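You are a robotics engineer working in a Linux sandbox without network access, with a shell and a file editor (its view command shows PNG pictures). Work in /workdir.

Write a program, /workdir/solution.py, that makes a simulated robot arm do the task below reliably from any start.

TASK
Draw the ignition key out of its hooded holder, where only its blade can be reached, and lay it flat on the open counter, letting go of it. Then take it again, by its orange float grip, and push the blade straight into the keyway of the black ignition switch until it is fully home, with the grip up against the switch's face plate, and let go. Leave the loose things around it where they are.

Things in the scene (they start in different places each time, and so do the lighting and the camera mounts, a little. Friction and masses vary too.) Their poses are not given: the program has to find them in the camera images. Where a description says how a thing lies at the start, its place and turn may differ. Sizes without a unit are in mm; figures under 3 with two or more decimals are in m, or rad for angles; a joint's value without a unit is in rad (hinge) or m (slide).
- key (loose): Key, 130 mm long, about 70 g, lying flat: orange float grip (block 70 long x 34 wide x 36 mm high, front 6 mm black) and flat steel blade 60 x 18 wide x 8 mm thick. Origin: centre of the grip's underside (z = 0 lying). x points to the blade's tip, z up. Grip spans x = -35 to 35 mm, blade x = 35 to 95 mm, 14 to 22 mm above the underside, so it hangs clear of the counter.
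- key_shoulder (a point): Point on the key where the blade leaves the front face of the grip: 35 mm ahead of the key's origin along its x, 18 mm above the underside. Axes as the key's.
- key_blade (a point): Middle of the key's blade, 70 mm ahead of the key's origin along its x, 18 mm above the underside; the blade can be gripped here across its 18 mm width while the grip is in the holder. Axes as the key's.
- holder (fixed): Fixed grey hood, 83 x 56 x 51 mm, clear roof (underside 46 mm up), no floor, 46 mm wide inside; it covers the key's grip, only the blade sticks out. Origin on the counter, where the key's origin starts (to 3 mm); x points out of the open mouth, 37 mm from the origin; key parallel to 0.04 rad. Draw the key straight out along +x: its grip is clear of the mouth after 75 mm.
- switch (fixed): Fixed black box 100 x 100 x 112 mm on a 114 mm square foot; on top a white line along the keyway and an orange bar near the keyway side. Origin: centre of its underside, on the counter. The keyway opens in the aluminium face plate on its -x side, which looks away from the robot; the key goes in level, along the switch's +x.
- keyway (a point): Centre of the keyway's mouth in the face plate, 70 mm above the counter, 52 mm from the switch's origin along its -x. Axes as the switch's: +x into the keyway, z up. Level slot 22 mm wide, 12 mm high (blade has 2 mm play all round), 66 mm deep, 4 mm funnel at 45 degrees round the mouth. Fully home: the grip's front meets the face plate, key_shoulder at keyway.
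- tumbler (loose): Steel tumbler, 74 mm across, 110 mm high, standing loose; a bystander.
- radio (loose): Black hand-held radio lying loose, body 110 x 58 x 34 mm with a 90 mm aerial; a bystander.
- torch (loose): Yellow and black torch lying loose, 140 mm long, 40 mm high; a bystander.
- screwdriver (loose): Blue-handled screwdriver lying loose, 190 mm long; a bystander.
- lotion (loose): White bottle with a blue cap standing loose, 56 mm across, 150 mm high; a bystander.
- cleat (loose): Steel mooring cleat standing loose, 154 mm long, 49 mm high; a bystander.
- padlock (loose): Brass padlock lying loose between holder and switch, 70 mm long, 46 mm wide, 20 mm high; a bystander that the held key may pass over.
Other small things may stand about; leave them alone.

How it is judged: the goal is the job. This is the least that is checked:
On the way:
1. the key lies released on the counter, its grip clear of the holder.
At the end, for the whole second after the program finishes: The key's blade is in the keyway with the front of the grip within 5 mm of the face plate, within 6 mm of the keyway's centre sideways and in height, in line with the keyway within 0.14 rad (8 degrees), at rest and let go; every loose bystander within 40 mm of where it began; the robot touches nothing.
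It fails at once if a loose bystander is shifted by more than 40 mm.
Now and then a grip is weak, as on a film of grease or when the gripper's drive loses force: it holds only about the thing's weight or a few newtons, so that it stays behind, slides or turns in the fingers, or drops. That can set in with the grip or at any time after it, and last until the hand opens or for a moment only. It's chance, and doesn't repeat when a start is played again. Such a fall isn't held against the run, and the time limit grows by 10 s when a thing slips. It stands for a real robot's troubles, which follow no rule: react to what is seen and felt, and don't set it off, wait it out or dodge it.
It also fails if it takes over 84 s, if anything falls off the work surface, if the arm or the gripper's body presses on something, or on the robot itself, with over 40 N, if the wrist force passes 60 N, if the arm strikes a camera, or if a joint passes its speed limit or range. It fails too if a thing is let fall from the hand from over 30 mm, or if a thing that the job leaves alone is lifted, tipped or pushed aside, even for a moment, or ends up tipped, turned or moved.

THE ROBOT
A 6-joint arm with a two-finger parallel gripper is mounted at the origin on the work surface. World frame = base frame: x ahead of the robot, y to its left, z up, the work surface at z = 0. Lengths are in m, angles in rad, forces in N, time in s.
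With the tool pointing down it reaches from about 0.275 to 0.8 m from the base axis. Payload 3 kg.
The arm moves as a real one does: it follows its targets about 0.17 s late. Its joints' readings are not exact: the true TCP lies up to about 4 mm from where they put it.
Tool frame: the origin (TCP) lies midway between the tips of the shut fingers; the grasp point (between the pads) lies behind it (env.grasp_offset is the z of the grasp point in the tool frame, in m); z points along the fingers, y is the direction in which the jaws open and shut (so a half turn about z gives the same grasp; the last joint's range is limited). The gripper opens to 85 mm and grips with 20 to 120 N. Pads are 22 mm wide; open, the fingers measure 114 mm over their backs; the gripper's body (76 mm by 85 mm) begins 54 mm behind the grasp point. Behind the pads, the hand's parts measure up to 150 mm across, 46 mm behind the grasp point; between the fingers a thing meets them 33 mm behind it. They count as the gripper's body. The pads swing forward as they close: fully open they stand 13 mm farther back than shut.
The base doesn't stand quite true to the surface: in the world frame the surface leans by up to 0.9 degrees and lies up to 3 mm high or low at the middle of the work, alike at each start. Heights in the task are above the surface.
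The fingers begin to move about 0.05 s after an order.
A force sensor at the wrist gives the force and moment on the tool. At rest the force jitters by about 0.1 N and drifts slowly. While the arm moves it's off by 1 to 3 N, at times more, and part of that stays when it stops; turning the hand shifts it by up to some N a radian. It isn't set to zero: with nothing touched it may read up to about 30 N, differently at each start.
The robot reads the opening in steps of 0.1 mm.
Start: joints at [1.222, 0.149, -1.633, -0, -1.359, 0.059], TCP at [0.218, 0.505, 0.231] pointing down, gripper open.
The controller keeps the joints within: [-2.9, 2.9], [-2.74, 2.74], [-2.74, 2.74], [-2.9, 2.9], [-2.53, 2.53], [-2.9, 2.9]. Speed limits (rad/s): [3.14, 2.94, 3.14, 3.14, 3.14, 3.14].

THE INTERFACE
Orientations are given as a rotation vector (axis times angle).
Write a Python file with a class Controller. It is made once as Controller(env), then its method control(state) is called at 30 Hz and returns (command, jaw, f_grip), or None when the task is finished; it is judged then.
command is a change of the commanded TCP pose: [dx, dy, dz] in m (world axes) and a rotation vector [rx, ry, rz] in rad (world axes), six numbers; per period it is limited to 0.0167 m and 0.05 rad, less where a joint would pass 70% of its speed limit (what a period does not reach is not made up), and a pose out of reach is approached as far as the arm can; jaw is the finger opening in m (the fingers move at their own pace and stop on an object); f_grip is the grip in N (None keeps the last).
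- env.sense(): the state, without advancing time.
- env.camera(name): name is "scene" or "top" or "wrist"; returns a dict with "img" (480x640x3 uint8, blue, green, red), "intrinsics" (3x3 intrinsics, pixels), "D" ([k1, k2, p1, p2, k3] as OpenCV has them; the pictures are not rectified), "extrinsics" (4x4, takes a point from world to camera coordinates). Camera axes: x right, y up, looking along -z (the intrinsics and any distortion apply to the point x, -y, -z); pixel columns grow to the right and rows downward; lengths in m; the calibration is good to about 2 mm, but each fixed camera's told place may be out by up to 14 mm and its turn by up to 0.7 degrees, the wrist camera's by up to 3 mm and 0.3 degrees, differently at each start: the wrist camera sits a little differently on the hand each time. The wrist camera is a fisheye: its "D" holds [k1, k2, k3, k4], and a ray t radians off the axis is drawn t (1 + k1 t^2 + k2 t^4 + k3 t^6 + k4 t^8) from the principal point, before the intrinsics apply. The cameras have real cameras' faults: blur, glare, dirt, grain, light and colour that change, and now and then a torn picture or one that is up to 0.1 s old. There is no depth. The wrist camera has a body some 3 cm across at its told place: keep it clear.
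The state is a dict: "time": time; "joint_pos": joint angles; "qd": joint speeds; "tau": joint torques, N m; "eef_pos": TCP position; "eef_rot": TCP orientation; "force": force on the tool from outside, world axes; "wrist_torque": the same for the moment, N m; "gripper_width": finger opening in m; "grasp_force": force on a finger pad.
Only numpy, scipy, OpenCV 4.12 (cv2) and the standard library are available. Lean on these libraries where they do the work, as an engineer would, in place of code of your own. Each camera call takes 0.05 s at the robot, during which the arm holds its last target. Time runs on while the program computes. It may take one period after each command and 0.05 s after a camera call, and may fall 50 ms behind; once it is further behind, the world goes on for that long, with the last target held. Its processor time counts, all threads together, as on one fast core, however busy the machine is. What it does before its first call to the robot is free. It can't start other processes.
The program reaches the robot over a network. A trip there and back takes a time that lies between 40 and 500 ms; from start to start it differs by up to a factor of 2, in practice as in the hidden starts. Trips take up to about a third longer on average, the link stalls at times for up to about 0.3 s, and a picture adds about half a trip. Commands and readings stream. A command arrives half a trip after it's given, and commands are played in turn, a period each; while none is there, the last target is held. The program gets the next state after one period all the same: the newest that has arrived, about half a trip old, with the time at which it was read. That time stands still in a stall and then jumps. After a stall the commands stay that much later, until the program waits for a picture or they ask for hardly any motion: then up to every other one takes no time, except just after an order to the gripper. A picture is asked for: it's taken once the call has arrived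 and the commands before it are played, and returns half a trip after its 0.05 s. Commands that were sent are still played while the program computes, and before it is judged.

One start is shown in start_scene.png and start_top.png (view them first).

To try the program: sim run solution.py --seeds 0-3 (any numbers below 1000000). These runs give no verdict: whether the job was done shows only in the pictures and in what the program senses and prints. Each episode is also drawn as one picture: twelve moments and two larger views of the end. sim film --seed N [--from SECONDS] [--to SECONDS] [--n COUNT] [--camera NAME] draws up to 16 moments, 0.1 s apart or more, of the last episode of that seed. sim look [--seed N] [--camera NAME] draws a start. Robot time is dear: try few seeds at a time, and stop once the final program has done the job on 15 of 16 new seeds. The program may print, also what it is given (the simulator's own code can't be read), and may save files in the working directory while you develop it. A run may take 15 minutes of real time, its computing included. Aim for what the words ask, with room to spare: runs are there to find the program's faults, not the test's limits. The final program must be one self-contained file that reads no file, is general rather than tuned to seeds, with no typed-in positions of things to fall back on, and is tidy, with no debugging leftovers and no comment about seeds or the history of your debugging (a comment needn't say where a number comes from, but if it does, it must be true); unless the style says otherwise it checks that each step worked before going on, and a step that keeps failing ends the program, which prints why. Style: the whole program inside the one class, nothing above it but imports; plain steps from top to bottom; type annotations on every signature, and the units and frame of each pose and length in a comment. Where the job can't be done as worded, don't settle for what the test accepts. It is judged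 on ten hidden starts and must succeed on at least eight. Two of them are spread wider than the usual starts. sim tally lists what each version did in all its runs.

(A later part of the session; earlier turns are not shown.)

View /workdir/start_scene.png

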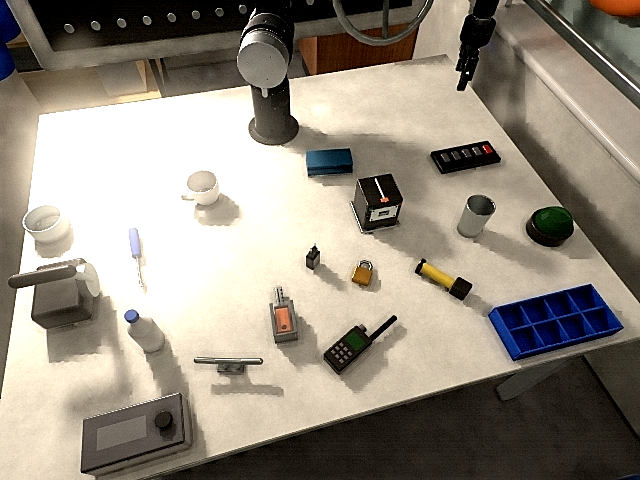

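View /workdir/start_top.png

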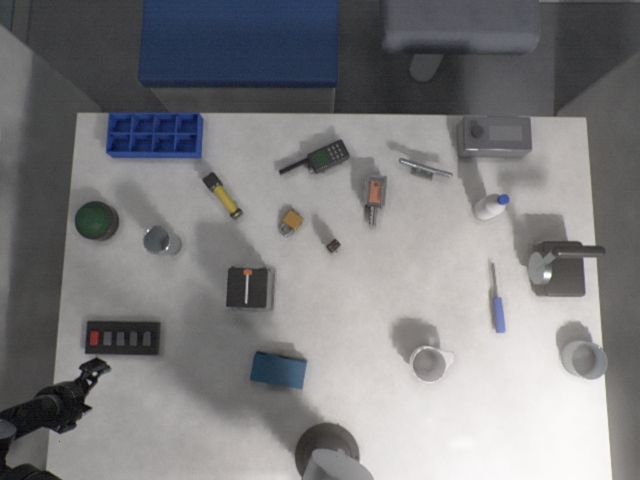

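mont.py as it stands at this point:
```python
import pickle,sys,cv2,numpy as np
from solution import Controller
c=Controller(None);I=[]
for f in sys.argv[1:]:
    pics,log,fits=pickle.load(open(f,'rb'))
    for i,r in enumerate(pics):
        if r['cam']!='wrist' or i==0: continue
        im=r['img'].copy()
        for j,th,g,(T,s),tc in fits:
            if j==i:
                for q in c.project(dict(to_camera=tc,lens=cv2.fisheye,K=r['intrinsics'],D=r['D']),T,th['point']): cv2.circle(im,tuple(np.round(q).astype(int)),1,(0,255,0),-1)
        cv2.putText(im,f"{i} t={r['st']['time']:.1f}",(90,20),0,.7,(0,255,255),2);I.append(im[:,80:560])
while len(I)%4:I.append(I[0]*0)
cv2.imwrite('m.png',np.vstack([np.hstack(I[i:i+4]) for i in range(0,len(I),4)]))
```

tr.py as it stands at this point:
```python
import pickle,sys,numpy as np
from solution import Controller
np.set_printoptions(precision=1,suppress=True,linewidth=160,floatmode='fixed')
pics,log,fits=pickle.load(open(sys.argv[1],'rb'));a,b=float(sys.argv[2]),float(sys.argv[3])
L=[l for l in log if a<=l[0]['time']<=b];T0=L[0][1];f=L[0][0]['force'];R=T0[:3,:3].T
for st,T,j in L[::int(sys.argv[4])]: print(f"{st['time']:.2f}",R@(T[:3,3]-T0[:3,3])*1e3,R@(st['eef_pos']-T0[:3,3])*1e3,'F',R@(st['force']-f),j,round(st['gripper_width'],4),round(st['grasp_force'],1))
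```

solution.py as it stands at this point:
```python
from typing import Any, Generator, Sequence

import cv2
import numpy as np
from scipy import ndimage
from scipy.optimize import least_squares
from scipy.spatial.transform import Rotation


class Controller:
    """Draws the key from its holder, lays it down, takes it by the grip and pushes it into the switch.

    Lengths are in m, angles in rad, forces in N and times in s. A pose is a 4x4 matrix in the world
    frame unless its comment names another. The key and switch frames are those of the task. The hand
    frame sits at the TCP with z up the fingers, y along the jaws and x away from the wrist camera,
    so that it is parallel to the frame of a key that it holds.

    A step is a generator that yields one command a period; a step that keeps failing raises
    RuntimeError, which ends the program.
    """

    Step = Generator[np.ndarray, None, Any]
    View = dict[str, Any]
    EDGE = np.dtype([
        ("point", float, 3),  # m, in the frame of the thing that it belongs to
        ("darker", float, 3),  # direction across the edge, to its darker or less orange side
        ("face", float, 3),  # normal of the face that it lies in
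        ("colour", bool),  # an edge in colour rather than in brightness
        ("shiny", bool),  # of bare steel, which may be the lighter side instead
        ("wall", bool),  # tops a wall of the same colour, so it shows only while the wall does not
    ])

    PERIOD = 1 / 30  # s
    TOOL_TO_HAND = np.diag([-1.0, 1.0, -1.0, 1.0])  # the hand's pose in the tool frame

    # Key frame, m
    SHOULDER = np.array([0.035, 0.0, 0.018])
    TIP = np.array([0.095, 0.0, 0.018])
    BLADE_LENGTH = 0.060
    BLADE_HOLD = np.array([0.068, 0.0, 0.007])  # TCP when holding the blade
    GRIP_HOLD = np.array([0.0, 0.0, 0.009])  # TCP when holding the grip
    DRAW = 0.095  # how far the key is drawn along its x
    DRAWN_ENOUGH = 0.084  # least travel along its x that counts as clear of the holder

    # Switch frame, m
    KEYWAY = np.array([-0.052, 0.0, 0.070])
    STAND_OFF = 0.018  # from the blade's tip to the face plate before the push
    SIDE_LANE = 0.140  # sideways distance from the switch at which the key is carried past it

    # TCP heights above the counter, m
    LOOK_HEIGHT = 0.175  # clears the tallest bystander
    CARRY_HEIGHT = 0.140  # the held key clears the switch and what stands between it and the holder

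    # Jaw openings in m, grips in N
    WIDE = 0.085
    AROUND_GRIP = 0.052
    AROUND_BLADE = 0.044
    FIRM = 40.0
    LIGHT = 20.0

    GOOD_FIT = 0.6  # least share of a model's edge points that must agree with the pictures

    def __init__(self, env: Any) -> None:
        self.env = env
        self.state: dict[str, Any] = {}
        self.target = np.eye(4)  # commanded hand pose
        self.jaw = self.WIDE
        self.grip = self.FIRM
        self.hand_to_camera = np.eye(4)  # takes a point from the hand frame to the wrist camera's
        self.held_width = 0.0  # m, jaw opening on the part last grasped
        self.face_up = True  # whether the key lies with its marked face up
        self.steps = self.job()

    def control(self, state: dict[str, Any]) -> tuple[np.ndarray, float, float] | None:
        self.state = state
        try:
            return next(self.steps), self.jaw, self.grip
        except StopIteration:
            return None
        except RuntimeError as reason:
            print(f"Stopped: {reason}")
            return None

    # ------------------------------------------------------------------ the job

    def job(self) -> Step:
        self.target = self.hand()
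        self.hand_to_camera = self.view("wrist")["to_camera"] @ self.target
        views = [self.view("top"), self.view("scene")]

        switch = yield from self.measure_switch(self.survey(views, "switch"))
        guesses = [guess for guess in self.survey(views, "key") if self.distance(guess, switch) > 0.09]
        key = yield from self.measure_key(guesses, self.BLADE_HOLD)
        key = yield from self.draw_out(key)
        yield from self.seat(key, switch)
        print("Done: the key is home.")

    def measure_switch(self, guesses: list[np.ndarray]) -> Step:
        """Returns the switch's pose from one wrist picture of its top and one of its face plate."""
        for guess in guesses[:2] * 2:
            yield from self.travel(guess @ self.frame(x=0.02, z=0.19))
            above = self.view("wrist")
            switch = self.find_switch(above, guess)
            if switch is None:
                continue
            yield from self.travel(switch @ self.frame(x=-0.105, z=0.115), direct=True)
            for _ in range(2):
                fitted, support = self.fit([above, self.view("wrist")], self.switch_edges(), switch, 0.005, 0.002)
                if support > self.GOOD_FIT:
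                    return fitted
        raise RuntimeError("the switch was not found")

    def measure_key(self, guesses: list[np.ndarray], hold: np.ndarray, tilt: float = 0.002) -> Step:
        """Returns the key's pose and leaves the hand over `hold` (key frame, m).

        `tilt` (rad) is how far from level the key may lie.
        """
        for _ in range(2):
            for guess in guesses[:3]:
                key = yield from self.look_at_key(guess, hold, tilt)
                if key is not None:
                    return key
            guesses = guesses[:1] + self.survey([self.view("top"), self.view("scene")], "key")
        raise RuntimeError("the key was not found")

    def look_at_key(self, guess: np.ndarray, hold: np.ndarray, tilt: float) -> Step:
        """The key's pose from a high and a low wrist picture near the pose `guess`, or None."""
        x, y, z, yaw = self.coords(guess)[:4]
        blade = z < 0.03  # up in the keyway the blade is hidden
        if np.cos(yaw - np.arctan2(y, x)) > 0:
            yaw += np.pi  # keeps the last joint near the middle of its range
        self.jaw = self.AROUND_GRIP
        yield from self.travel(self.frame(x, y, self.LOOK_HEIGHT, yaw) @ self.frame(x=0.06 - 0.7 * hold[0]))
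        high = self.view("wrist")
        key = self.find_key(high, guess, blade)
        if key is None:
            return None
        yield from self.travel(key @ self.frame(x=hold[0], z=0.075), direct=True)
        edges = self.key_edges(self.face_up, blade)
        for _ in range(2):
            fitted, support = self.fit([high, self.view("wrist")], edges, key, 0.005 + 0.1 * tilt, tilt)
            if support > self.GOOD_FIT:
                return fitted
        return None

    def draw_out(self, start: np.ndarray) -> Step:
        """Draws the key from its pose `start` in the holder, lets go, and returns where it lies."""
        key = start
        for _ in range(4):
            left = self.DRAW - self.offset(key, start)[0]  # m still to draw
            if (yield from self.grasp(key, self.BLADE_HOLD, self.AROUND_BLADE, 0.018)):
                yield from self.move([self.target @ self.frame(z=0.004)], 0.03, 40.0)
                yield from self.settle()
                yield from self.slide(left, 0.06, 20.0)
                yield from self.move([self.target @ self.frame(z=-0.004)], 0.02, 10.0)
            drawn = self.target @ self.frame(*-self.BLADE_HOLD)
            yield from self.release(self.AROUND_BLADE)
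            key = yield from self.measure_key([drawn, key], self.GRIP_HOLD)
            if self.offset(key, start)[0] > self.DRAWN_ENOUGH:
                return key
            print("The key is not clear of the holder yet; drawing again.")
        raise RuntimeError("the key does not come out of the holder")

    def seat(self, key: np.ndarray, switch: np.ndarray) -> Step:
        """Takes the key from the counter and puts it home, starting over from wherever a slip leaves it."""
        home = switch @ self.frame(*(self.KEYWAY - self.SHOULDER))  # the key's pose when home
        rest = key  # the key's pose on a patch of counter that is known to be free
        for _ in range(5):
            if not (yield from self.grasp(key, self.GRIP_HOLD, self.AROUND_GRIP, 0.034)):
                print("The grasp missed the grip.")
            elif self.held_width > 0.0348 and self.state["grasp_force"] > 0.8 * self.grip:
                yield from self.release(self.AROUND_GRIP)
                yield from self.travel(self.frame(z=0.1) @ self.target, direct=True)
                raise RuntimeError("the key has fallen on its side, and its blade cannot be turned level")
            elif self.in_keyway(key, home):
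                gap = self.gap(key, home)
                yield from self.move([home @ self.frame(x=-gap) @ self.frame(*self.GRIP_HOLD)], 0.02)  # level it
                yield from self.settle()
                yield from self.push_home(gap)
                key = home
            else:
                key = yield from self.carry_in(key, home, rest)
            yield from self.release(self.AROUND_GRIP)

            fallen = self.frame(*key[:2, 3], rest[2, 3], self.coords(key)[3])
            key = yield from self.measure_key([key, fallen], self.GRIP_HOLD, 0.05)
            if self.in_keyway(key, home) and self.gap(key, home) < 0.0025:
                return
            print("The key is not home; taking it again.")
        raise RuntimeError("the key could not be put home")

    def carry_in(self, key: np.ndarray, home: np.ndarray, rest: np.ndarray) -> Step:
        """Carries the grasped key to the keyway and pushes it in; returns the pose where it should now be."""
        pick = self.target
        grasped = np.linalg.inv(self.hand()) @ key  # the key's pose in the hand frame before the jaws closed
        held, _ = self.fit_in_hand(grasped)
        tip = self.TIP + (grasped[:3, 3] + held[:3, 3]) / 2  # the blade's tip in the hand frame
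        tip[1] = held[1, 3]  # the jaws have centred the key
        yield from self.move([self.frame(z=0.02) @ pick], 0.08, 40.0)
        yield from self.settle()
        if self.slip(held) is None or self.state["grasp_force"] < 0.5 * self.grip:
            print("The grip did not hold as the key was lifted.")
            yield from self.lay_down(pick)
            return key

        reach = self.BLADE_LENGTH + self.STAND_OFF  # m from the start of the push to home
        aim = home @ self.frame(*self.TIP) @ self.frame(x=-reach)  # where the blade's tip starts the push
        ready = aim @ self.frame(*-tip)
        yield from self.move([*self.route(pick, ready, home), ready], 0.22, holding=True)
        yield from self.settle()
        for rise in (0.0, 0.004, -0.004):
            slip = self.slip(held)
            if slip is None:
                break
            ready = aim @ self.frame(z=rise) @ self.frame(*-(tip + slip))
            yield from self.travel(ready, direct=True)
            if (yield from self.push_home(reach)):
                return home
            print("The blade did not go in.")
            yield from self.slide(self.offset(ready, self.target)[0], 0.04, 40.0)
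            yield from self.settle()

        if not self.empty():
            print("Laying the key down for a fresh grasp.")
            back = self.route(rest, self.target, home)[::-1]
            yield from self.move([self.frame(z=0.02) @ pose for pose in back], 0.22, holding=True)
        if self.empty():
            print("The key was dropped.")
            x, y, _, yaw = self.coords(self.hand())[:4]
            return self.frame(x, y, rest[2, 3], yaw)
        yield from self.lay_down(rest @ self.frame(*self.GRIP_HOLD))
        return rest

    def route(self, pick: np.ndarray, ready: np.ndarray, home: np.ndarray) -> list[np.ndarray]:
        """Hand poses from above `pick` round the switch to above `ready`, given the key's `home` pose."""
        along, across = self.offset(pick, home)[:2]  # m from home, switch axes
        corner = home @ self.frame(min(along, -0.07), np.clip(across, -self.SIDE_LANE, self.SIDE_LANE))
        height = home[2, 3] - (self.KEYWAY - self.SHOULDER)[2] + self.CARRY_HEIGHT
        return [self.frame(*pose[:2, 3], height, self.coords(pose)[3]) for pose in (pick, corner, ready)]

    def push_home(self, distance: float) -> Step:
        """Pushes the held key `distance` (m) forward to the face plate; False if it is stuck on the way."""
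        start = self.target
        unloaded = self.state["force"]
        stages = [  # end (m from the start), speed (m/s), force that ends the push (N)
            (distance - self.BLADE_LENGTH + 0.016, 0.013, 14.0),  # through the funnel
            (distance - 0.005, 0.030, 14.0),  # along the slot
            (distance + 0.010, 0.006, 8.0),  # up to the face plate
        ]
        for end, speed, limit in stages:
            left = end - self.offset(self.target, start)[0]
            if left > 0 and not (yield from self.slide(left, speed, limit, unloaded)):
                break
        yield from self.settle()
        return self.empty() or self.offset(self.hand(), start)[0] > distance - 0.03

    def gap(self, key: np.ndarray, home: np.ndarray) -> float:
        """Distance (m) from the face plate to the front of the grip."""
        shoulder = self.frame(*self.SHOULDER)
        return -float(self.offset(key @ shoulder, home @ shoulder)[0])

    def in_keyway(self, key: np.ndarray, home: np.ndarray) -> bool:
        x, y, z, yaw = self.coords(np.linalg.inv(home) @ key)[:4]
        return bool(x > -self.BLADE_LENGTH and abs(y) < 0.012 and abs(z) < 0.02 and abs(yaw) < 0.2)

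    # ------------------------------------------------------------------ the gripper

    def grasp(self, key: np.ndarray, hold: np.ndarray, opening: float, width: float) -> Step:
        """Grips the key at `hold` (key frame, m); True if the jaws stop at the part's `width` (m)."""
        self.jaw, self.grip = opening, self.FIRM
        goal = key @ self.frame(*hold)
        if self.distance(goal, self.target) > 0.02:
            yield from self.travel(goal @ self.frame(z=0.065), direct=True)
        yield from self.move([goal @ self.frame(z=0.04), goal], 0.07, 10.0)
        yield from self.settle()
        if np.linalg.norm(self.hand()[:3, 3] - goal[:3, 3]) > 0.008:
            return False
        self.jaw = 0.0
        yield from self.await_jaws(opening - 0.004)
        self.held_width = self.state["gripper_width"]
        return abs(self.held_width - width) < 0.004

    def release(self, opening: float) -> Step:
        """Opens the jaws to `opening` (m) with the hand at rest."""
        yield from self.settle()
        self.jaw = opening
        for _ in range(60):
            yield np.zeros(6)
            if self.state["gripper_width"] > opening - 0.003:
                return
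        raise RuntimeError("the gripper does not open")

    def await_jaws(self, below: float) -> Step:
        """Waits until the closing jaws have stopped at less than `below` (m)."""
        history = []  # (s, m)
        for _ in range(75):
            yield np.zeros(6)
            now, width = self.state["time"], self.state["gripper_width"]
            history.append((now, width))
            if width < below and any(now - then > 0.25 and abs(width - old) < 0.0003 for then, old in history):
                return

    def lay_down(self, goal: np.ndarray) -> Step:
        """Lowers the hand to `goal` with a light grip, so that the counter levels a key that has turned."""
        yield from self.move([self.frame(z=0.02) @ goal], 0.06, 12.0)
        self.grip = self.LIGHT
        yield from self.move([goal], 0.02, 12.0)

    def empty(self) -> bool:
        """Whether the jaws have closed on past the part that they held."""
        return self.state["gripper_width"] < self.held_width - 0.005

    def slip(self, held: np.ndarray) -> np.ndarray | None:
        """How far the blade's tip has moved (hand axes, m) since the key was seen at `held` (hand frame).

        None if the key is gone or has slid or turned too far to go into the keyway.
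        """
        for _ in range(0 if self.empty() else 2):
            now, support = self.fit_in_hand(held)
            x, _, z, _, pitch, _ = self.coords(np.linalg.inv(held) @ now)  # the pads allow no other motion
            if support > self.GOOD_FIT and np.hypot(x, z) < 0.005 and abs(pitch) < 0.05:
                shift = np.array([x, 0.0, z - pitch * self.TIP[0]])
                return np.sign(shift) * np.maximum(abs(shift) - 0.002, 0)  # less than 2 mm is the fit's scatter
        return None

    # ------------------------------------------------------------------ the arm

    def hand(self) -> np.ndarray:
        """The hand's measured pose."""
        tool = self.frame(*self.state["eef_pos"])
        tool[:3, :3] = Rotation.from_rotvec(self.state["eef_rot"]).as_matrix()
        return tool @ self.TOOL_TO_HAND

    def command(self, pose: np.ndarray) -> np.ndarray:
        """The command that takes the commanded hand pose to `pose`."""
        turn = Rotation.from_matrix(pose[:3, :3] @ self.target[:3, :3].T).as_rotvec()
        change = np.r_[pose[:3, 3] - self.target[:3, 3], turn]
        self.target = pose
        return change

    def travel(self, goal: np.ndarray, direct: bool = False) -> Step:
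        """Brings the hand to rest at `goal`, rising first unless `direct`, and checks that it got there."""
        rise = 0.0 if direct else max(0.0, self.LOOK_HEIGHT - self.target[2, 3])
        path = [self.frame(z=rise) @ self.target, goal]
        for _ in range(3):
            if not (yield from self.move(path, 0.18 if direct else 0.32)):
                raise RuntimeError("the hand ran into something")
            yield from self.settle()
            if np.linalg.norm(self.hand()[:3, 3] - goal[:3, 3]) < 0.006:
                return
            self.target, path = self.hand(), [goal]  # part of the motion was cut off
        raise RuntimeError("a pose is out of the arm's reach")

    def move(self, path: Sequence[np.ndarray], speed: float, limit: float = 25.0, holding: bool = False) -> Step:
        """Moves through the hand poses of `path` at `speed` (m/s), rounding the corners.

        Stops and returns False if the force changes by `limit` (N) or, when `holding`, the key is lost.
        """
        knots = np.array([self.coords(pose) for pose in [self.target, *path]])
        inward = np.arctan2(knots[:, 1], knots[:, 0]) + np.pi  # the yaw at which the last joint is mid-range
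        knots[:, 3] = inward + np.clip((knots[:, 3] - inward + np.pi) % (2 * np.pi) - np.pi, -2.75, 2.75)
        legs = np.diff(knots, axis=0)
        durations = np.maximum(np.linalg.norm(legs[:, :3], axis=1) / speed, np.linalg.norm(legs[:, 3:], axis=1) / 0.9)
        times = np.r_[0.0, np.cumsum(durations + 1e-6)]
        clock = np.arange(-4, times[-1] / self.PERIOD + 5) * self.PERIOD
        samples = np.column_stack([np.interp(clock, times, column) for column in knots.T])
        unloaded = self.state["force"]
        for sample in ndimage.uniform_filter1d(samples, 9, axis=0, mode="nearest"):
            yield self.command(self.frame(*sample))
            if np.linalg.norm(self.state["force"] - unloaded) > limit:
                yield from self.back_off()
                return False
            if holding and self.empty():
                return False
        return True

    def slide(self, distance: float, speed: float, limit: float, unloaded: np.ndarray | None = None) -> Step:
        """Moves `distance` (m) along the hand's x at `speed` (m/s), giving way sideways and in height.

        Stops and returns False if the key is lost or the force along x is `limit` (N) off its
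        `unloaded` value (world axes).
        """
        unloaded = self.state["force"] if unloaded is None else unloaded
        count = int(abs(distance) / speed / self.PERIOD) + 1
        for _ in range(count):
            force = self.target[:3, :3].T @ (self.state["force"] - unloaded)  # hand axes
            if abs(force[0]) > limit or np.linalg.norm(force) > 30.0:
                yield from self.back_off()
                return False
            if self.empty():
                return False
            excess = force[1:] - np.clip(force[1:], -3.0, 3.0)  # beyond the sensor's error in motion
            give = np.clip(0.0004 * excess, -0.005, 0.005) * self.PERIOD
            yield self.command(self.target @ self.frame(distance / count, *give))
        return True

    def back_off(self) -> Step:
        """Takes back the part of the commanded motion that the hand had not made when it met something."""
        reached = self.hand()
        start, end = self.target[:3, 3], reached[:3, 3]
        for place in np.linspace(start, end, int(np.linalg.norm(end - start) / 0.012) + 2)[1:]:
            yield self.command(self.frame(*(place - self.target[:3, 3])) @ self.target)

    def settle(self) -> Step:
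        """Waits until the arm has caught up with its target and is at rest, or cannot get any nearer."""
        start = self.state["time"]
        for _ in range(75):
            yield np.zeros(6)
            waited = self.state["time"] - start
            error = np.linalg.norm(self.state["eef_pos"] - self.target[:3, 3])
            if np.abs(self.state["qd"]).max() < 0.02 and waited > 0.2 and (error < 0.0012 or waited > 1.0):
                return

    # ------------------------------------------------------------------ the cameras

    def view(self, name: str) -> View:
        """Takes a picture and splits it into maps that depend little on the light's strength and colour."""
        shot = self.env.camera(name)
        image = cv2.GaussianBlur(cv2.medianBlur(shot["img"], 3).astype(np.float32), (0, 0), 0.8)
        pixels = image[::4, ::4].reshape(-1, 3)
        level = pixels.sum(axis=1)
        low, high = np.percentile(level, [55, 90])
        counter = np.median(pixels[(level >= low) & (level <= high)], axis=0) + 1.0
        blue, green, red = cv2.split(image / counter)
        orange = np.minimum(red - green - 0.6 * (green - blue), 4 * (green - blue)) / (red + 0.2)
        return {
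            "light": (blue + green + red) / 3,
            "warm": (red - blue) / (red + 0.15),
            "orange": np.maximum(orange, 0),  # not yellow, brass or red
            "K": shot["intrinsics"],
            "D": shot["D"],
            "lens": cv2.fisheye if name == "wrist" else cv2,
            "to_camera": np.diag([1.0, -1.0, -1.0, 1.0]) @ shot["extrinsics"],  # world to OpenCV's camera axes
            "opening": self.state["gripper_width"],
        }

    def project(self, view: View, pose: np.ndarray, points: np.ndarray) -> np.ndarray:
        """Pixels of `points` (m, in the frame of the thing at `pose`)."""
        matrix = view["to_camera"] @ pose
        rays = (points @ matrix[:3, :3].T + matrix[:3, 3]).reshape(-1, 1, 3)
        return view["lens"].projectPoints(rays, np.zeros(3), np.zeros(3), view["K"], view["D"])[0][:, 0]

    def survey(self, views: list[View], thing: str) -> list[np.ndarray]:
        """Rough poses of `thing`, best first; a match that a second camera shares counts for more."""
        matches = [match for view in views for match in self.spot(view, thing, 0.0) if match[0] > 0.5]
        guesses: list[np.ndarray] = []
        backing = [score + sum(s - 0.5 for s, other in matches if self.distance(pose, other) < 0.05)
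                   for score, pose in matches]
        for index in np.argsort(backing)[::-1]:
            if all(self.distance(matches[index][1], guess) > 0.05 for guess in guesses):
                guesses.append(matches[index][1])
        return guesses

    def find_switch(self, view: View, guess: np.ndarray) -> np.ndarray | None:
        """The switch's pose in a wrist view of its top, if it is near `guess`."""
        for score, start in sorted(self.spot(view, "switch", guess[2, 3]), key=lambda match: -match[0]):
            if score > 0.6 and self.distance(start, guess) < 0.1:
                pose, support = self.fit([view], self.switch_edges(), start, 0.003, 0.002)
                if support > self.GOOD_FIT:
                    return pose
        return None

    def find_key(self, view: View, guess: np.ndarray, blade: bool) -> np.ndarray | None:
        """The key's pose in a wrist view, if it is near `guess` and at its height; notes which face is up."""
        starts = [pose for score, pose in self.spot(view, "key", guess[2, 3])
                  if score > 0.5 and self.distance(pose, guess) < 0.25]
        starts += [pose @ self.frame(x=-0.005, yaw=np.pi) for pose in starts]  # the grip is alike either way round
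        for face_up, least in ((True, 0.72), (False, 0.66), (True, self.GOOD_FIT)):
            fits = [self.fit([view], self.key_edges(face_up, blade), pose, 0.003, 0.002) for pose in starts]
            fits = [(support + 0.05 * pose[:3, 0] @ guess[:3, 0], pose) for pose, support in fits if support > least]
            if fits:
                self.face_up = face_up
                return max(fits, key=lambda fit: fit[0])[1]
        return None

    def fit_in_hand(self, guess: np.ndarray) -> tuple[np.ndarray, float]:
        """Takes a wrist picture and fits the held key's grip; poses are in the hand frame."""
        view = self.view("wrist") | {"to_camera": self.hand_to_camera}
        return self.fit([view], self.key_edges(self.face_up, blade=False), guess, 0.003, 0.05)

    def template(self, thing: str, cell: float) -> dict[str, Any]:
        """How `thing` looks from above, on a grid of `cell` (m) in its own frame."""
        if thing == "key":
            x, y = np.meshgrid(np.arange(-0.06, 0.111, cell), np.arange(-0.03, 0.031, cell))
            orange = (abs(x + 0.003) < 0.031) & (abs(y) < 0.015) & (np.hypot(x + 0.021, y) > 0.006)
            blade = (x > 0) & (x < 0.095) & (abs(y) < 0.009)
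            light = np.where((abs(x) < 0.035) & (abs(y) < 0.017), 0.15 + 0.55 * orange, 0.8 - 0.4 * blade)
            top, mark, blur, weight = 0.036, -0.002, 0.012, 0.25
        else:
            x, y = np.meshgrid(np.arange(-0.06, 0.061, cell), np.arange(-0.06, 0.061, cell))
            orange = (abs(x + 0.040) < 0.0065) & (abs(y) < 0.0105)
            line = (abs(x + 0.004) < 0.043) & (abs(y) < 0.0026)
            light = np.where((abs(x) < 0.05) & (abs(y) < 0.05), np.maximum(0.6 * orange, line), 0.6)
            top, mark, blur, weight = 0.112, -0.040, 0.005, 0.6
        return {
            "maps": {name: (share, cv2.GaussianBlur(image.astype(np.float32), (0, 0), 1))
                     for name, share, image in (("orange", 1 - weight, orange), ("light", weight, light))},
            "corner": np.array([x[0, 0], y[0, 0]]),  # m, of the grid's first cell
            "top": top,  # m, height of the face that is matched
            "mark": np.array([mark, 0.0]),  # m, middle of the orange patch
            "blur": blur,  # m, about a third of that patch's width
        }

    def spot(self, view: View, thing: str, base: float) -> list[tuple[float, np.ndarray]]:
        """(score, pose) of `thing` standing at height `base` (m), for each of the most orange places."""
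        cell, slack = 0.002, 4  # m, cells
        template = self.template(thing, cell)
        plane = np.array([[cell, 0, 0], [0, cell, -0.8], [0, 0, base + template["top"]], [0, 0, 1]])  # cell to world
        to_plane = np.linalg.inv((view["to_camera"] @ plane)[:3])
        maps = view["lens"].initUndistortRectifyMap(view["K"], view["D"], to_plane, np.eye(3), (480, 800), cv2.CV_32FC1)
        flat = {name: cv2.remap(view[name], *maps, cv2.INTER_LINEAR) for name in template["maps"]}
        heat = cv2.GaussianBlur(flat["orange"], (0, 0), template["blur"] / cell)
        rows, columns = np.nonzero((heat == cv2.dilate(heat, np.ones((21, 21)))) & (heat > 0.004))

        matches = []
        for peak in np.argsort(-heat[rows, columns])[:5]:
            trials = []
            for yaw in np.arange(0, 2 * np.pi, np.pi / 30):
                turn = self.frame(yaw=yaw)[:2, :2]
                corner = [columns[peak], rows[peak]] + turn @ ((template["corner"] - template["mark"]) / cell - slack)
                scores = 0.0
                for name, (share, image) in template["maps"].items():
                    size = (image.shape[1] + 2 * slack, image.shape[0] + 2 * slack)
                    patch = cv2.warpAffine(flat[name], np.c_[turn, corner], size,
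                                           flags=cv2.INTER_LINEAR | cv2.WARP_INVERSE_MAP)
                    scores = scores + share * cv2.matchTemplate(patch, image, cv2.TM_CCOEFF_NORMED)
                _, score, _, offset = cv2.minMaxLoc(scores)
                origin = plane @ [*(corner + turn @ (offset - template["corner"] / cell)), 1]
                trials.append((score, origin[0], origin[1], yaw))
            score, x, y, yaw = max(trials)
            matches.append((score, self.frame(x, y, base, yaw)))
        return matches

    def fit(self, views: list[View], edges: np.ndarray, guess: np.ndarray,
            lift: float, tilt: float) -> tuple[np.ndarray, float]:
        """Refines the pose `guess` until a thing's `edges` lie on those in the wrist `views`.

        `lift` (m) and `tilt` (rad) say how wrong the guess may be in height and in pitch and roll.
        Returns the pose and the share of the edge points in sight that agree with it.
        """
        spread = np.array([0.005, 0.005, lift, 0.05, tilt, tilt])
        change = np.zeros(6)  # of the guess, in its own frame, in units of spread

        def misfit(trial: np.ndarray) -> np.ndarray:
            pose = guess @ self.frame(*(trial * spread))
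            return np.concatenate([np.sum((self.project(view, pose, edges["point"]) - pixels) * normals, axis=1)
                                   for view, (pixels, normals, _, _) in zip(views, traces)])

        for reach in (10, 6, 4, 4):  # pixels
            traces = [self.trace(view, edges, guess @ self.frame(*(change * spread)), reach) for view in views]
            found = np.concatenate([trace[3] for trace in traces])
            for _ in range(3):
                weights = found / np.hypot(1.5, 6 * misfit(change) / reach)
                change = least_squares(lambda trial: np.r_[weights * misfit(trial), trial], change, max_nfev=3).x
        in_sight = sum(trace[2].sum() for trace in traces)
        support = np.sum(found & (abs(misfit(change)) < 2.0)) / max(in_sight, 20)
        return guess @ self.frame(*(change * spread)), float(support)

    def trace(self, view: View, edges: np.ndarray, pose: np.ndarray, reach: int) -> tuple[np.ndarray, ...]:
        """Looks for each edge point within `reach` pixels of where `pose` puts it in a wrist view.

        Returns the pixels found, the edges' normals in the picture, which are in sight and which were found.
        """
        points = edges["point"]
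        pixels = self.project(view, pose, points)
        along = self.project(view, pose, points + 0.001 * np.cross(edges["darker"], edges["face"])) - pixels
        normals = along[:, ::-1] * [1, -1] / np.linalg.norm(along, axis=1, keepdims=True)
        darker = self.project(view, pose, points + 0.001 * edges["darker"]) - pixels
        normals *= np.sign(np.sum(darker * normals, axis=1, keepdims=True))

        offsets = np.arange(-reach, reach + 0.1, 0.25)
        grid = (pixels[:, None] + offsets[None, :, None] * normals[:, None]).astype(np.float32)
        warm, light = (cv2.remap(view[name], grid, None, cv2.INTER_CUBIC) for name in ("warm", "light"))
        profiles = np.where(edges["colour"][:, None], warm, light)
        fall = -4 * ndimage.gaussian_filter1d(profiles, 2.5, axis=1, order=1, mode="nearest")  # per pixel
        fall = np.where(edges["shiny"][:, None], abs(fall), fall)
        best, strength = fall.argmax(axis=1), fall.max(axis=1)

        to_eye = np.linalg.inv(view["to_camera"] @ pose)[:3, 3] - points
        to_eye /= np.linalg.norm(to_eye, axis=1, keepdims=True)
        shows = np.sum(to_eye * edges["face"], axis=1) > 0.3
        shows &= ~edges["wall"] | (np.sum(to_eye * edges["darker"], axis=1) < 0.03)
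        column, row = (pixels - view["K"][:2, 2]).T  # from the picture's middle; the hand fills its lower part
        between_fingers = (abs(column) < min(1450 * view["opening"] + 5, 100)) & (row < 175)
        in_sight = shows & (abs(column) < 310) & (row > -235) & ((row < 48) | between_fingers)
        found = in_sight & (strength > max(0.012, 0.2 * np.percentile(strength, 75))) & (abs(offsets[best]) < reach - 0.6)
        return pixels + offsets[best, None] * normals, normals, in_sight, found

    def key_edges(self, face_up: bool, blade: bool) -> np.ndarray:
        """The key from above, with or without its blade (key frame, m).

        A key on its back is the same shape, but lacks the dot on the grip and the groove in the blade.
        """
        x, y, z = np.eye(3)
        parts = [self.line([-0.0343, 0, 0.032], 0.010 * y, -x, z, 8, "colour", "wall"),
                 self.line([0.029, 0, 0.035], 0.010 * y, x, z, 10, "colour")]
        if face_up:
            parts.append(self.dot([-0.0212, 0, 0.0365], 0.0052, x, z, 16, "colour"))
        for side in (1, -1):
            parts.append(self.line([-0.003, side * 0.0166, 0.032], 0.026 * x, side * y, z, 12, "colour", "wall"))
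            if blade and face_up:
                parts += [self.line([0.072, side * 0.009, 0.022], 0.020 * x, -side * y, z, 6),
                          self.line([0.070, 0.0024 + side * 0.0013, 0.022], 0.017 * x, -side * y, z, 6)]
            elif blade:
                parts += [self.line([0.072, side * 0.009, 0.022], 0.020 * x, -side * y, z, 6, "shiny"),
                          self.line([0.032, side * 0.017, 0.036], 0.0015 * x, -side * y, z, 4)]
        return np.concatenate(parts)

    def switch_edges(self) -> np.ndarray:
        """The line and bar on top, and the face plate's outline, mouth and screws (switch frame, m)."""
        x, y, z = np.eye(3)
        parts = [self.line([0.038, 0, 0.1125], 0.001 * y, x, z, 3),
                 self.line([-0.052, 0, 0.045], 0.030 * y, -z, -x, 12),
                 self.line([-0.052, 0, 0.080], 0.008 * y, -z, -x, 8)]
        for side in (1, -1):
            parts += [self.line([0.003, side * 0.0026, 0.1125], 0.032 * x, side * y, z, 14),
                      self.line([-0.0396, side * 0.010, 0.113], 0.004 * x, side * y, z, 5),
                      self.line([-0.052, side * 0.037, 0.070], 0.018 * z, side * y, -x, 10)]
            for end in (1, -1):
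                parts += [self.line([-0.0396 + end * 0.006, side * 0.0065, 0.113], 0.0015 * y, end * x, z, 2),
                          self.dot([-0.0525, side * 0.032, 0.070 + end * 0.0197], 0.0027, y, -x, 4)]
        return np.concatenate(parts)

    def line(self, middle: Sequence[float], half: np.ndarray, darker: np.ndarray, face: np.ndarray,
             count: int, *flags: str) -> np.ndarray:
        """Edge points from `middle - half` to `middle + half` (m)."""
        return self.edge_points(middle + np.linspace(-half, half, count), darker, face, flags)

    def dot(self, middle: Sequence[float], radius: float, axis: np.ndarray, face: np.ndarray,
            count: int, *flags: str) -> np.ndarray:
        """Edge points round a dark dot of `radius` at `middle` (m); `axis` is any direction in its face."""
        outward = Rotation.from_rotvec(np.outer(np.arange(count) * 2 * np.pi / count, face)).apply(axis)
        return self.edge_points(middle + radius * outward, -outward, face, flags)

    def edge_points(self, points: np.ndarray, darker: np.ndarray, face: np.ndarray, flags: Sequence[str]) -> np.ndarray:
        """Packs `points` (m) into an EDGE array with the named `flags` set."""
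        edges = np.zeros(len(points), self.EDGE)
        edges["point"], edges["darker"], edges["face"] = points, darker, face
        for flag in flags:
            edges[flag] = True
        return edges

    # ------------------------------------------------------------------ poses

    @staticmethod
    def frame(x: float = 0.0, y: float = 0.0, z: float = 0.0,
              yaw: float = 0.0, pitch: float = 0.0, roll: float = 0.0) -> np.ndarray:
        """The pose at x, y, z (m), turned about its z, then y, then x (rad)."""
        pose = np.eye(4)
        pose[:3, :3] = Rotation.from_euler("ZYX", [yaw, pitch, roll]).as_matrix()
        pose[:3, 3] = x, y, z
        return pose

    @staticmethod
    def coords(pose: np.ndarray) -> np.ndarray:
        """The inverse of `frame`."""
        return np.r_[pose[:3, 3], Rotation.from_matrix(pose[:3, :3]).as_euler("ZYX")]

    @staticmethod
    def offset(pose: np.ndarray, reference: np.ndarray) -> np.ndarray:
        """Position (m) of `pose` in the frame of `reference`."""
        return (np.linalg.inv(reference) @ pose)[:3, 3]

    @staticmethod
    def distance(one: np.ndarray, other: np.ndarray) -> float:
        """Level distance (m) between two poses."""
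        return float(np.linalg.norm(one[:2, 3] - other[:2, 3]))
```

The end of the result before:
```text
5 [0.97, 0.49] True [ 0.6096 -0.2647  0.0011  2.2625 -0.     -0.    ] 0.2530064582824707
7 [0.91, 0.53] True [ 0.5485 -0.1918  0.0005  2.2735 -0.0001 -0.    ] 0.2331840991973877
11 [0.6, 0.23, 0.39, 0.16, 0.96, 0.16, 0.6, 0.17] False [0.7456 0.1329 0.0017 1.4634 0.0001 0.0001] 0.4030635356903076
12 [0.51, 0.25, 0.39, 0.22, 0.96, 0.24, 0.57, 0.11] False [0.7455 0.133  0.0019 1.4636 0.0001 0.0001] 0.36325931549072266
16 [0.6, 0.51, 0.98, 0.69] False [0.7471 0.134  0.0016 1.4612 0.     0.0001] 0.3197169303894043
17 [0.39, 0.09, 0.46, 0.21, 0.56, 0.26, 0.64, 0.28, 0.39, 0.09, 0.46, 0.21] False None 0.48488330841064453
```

```bash
cd /workdir; sed -i 's/(False, 0.66)/(False, 0.72)/' solution.py; cat >> inj.py <<'E'
    ns=0
    def slip(s,h):
        s.ns+=1
        if MODE[0]=='back' and s.ns==2: s.P('INJECT');return None
        return super().slip(h)
E
cat > inj.sh <<'E'
(cat solution.py; echo "VERB=1;MODE=$2"; cat wrap.py inj.py) > dev_$1.py; sim run dev_$1.py --seeds $1 | awk '/INJECT/{p=1} p||/seed|peaks/'
E
sh inj.sh 13 "('carry',2.0,.037,.5)"; sh inj.sh 17 "('carry',1.2,.037,.5)"; sh inj.sh 18 "('push',3.1,.04,3.5)"; sh inj.sh 19 "('back',0,0,0)"
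```

```text
seed 13: ran (44.33 s, 4.92 s of it while the program computed)
  peaks (forces smoothed over 0.04 s; joint_speed as a share of its limit): {'wrist_N': 18.12, 'joint_speed': 0.37}
     28.7 INJECT
     29.0 WEAK 0.0 0.0363
    The key was dropped.
     32.3 find True [0.13, 0.29, 0.2, 0.15, 0.31, 0.2, 0.11, 0.19, 0.13, 0.29, 0.2, 0.15] None
     33.7 find True [0.15, 0.16, 0.17, 0.16, 0.35, 0.28, 0.11, 0.24, 0.15, 0.16, 0.17, 0.16] None
     36.1 find True [0.16, 0.16, 0.19, 0.18, 0.31, 0.24, 0.11, 0.21, 0.16, 0.16, 0.19, 0.18] None
     38.5 find True [0.2, 0.17, 0.0, 0.07, 0.25, 0.26, 0.0, 0.16, 0.2, 0.17, 0.0, 0.07] None
     41.3 find True [0.28, 0.16, 0.26, 0.27, 0.28, 0.16] None
    Stopped: the key was not found
    d/r22_1767_1817.pk
seed 13 drawn, picture: /workdir/pics/film_23_13.png
1 run
seed 17: ran (37.96 s, 2.13 s of it while the program computed)
  peaks (forces smoothed over 0.04 s; joint_speed as a share of its limit): {'wrist_N': 21.65, 'joint_speed': 0.21}
     26.2 INJECT
     26.4 WEAK 0.0 0.0347
    The key was dropped.
     29.6 find False [0.51, 0.43, 0.78, 0.6] [ 0.6088 -0.0607  0.0004  2.8712]
     31.6 fit 62 2 [ 0.6109 -0.0599 -0.0012  2.8821  0.0588 -0.0509] 0.63
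    The key is not home; taking it again.
     34.0 grasp True 0.0359 40.7
    Stopped: the key has fallen on its side, and its blade cannot be turned level
    d/r23_3303_9507.pk
seed 17 drawn, picture: /workdir/pics/film_24_17.png
1 run
seed 18: ran (71.83 s, 3.02 s of it while the program computed)
  peaks (forces smoothed over 0.04 s; joint_speed as a share of its limit): {'wrist_N': 20.32, 'joint_speed': 0.22}
     33.7 INJECT
     37.4 push True past home mm [ 9.6 -0.4  0.5] Fmax [0.3 0.5 1. ] [-1.  -0.6 -0.4] end [-0.3 -0.3  0.7]
     39.5 find True [0.28, 0.38, 0.48, 0.47, 0.28, 0.38] None
     40.7 find True [0.6, 0.2, 0.85, 0.13] [ 0.6706  0.1228  0.0016 -2.9527]
     43.1 fit 82 2 [ 0.6701  0.1224  0.0014 -2.956  -0.0195 -0.0003] 0.83
     43.1 key-home [-62.   -3.9 -51.3] [ 0.048 -0.02  -0.001]
    The key is not home; taking it again.
     45.6 grasp True 0.0334 41.7
     45.6 key-home [-62.   -3.9 -51.3] [ 0.048 -0.02  -0.001]
     45.6 fit 58 1 [ 0.0007  0.0011 -0.0106  0.0073  0.0043 -0.0023] 0.97
     47.0 fit 58 1 [ 0.0003  0.0011 -0.0102  0.0064  0.0128 -0.0006] 0.95
    The grip did not hold as the key was lifted.
     50.9 find True [0.87, 0.17, 0.53, 0.21] [ 0.6707  0.1222  0.0019 -2.9687]
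     53.2 fit 82 2 [ 0.6699  0.1222  0.0015 -2.9682 -0.024  -0.0097] 0.87
     53.2 key-home [-61.8  -3.7 -51.2] [ 0.036 -0.024 -0.01 ]
    The key is not home; taking it again.
     55.6 grasp True 0.0334 42.1
     55.6 key-home [-61.8  -3.7 -51.2] [ 0.036 -0.024 -0.01 ]
     55.6 fit 58 1 [ 0.0004  0.0015 -0.0105  0.0108  0.0093  0.0124] 0.9
     56.9 fit 58 1 [ 0.0002  0.0018 -0.0103  0.0126  0.0127  0.0185] 0.9
     59.5 fit 58 1 [-0.0003  0.0017 -0.0091  0.0142  0.0139  0.0127] 0.86
     66.0 push True past home mm [ 0.1 -0.1  1.7] Fmax [0.7 0.5 0.6] [-12.   -0.8  -2.6] end [-11.8  -0.   -2.6]
     68.2 find True [0.91, 0.72] [ 0.6116  0.1118  0.049  -3.0135]
     70.2 fit 58 2 [ 0.6095  0.1109  0.0478 -2.9996 -0.0776  0.0126] 0.91
     70.2 key-home [-0.5 -0.8 -4.9] [ 0.004 -0.078  0.012]
    Done: the key is home.
    d/r24_4629_4044.pk
seed 18 drawn, picture: /workdir/pics/film_25_18.png
1 run
seed 19: ran (63.33 s, 2.27 s of it while the program computed)
  peaks (forces smoothed over 0.04 s; joint_speed as a share of its limit): {'wrist_N': 18.83, 'joint_speed': 0.22}
     31.3 INJECT
    Laying the key down for a fresh grasp.
     40.3 find True [0.96, 0.59] [ 0.457  -0.2276  0.0013  2.2647]
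     42.4 fit 82 2 [ 0.457  -0.2275 -0.0016  2.2639 -0.01   -0.0198] 0.95
    The key is not home; taking it again.
     45.0 grasp True 0.0334 42.4
     45.0 fit 58 1 [-0.0008 -0.0006 -0.0098 -0.0105  0.0227  0.0159] 0.98
     46.4 fit 58 1 [-0.0017 -0.0009 -0.0092 -0.0167  0.0387  0.0096] 0.9
     51.2 fit 58 1 [-0.0012  0.0001 -0.0084 -0.0071  0.0204  0.0336] 0.91
     57.6 push True past home mm [-1.1 -1.2  1.5] Fmax [0.7 1.7 3.2] [-15.   -0.5  -1.9] end [-15.    1.7  -1.9]
     59.7 find True [0.97, 0.72] [0.4549 0.2857 0.0455 3.1057]
     61.5 fit 58 2 [ 0.4524  0.2851  0.044   3.1079 -0.0888  0.0193] 0.97
     61.5 key-home [-0.2 -1.2 -3.5] [ 0.007 -0.089  0.019]
    Done: the key is home.
    d/r25_6418_3069.pk
seed 19 drawn, picture: /workdir/pics/film_26_19.png
1 run
```

```bash
cd /workdir; python3 mont.py d/r22_* d/r23_*; python3 tr.py d/r24_* 45 49.5 6
```

View /workdir/m.png

```text
45.01 [0.0 0.0 0.0] [-0.5  0.5  1.0] F [0.0 0.0 0.0] 0.052 0.052 0.0
45.21 [0.0 0.0 0.0] [-0.3  0.6  0.8] F [0.0 0.1 0.1] 0.0 0.052 0.0
45.41 [0.0 0.0 0.0] [-0.5  0.6  0.9] F [ 0.3 -0.7 13.8] 0.0 0.0334 42.2
45.61 [0.0 0.0 0.0] [-0.5  0.5  1.0] F [ 0.3 -0.5 10.6] 0.0 0.0334 41.7
46.02 [ 0.1 -0.0  4.4] [-0.5  0.6  0.9] F [ 0.3 -0.7 10.5] 0.0 0.0334 41.7
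46.25 [ 0.3 -0.0 16.3] [-0.5  0.5  0.9] F [ 0.5 -0.9 10.6] 0.0 0.0334 41.7
46.46 [ 0.4 -0.0 20.0] [0.4 0.5 0.9] F [-0.3 -0.1 -1.3] 0.0 0.0336 20.1
46.66 [ 0.4 -0.0 20.0] [ 3.1  0.7 11.8] F [0.2 0.8 0.2] 0.0 0.0338 12.9
46.86 [ 0.4 -0.0 20.0] [ 1.9  0.3 18.2] F [-0.4  0.6 -0.4] 0.0 0.0338 12.9
47.31 [ 0.4 -0.0 20.0] [ 0.4  0.1 20.3] F [ 0.2  0.3 -0.2] 0.0 0.0338 12.9
47.51 [ 0.4 -0.0 20.0] [ 0.3  0.1 20.5] F [ 0.2  0.5 -0.6] 0.0 0.0338 12.9
47.71 [ 0.4 -0.0 18.9] [ 0.3  0.1 20.5] F [ 0.1  0.4 -0.5] 0.0 0.0336 24.1
47.91 [ 0.3 -0.0 15.3] [ 0.3  0.1 20.5] F [ 0.4  0.3 -0.5] 0.0 0.0336 24.1
48.11 [ 0.2 -0.0 11.3] [ 0.3  0.1 20.5] F [ 0.1  0.4 -0.5] 0.0 0.0336 24.1
48.31 [ 0.1 -0.0  7.3] [-1.7  0.0 20.0] F [0.4 0.3 0.2] 0.0 0.0336 24.1
48.51 [ 0.1 -0.0  3.3] [-2.0  0.0 13.6] F [ 0.0  0.4 -0.6] 0.0 0.0336 24.2
48.70 [ 0.0 -0.0  0.4] [-2.2  0.0  8.8] F [ 0.2  0.6 -0.4] 0.0 0.0336 24.2
48.90 [-0.0  0.0 -0.0] [-0.6  0.1  3.3] F [ 0.1  0.2 -0.6] 0.0 0.0336 24.2
49.11 [-0.0  0.0 -0.0] [-0.3  0.1  0.9] F [-0.1  0.4 -0.5] 0.052 0.0336 24.2
49.31 [-0.0  0.0 -0.0] [-0.3  0.1  0.7] F [-0.0  0.6  0.3] 0.052 0.0395 0.0
```

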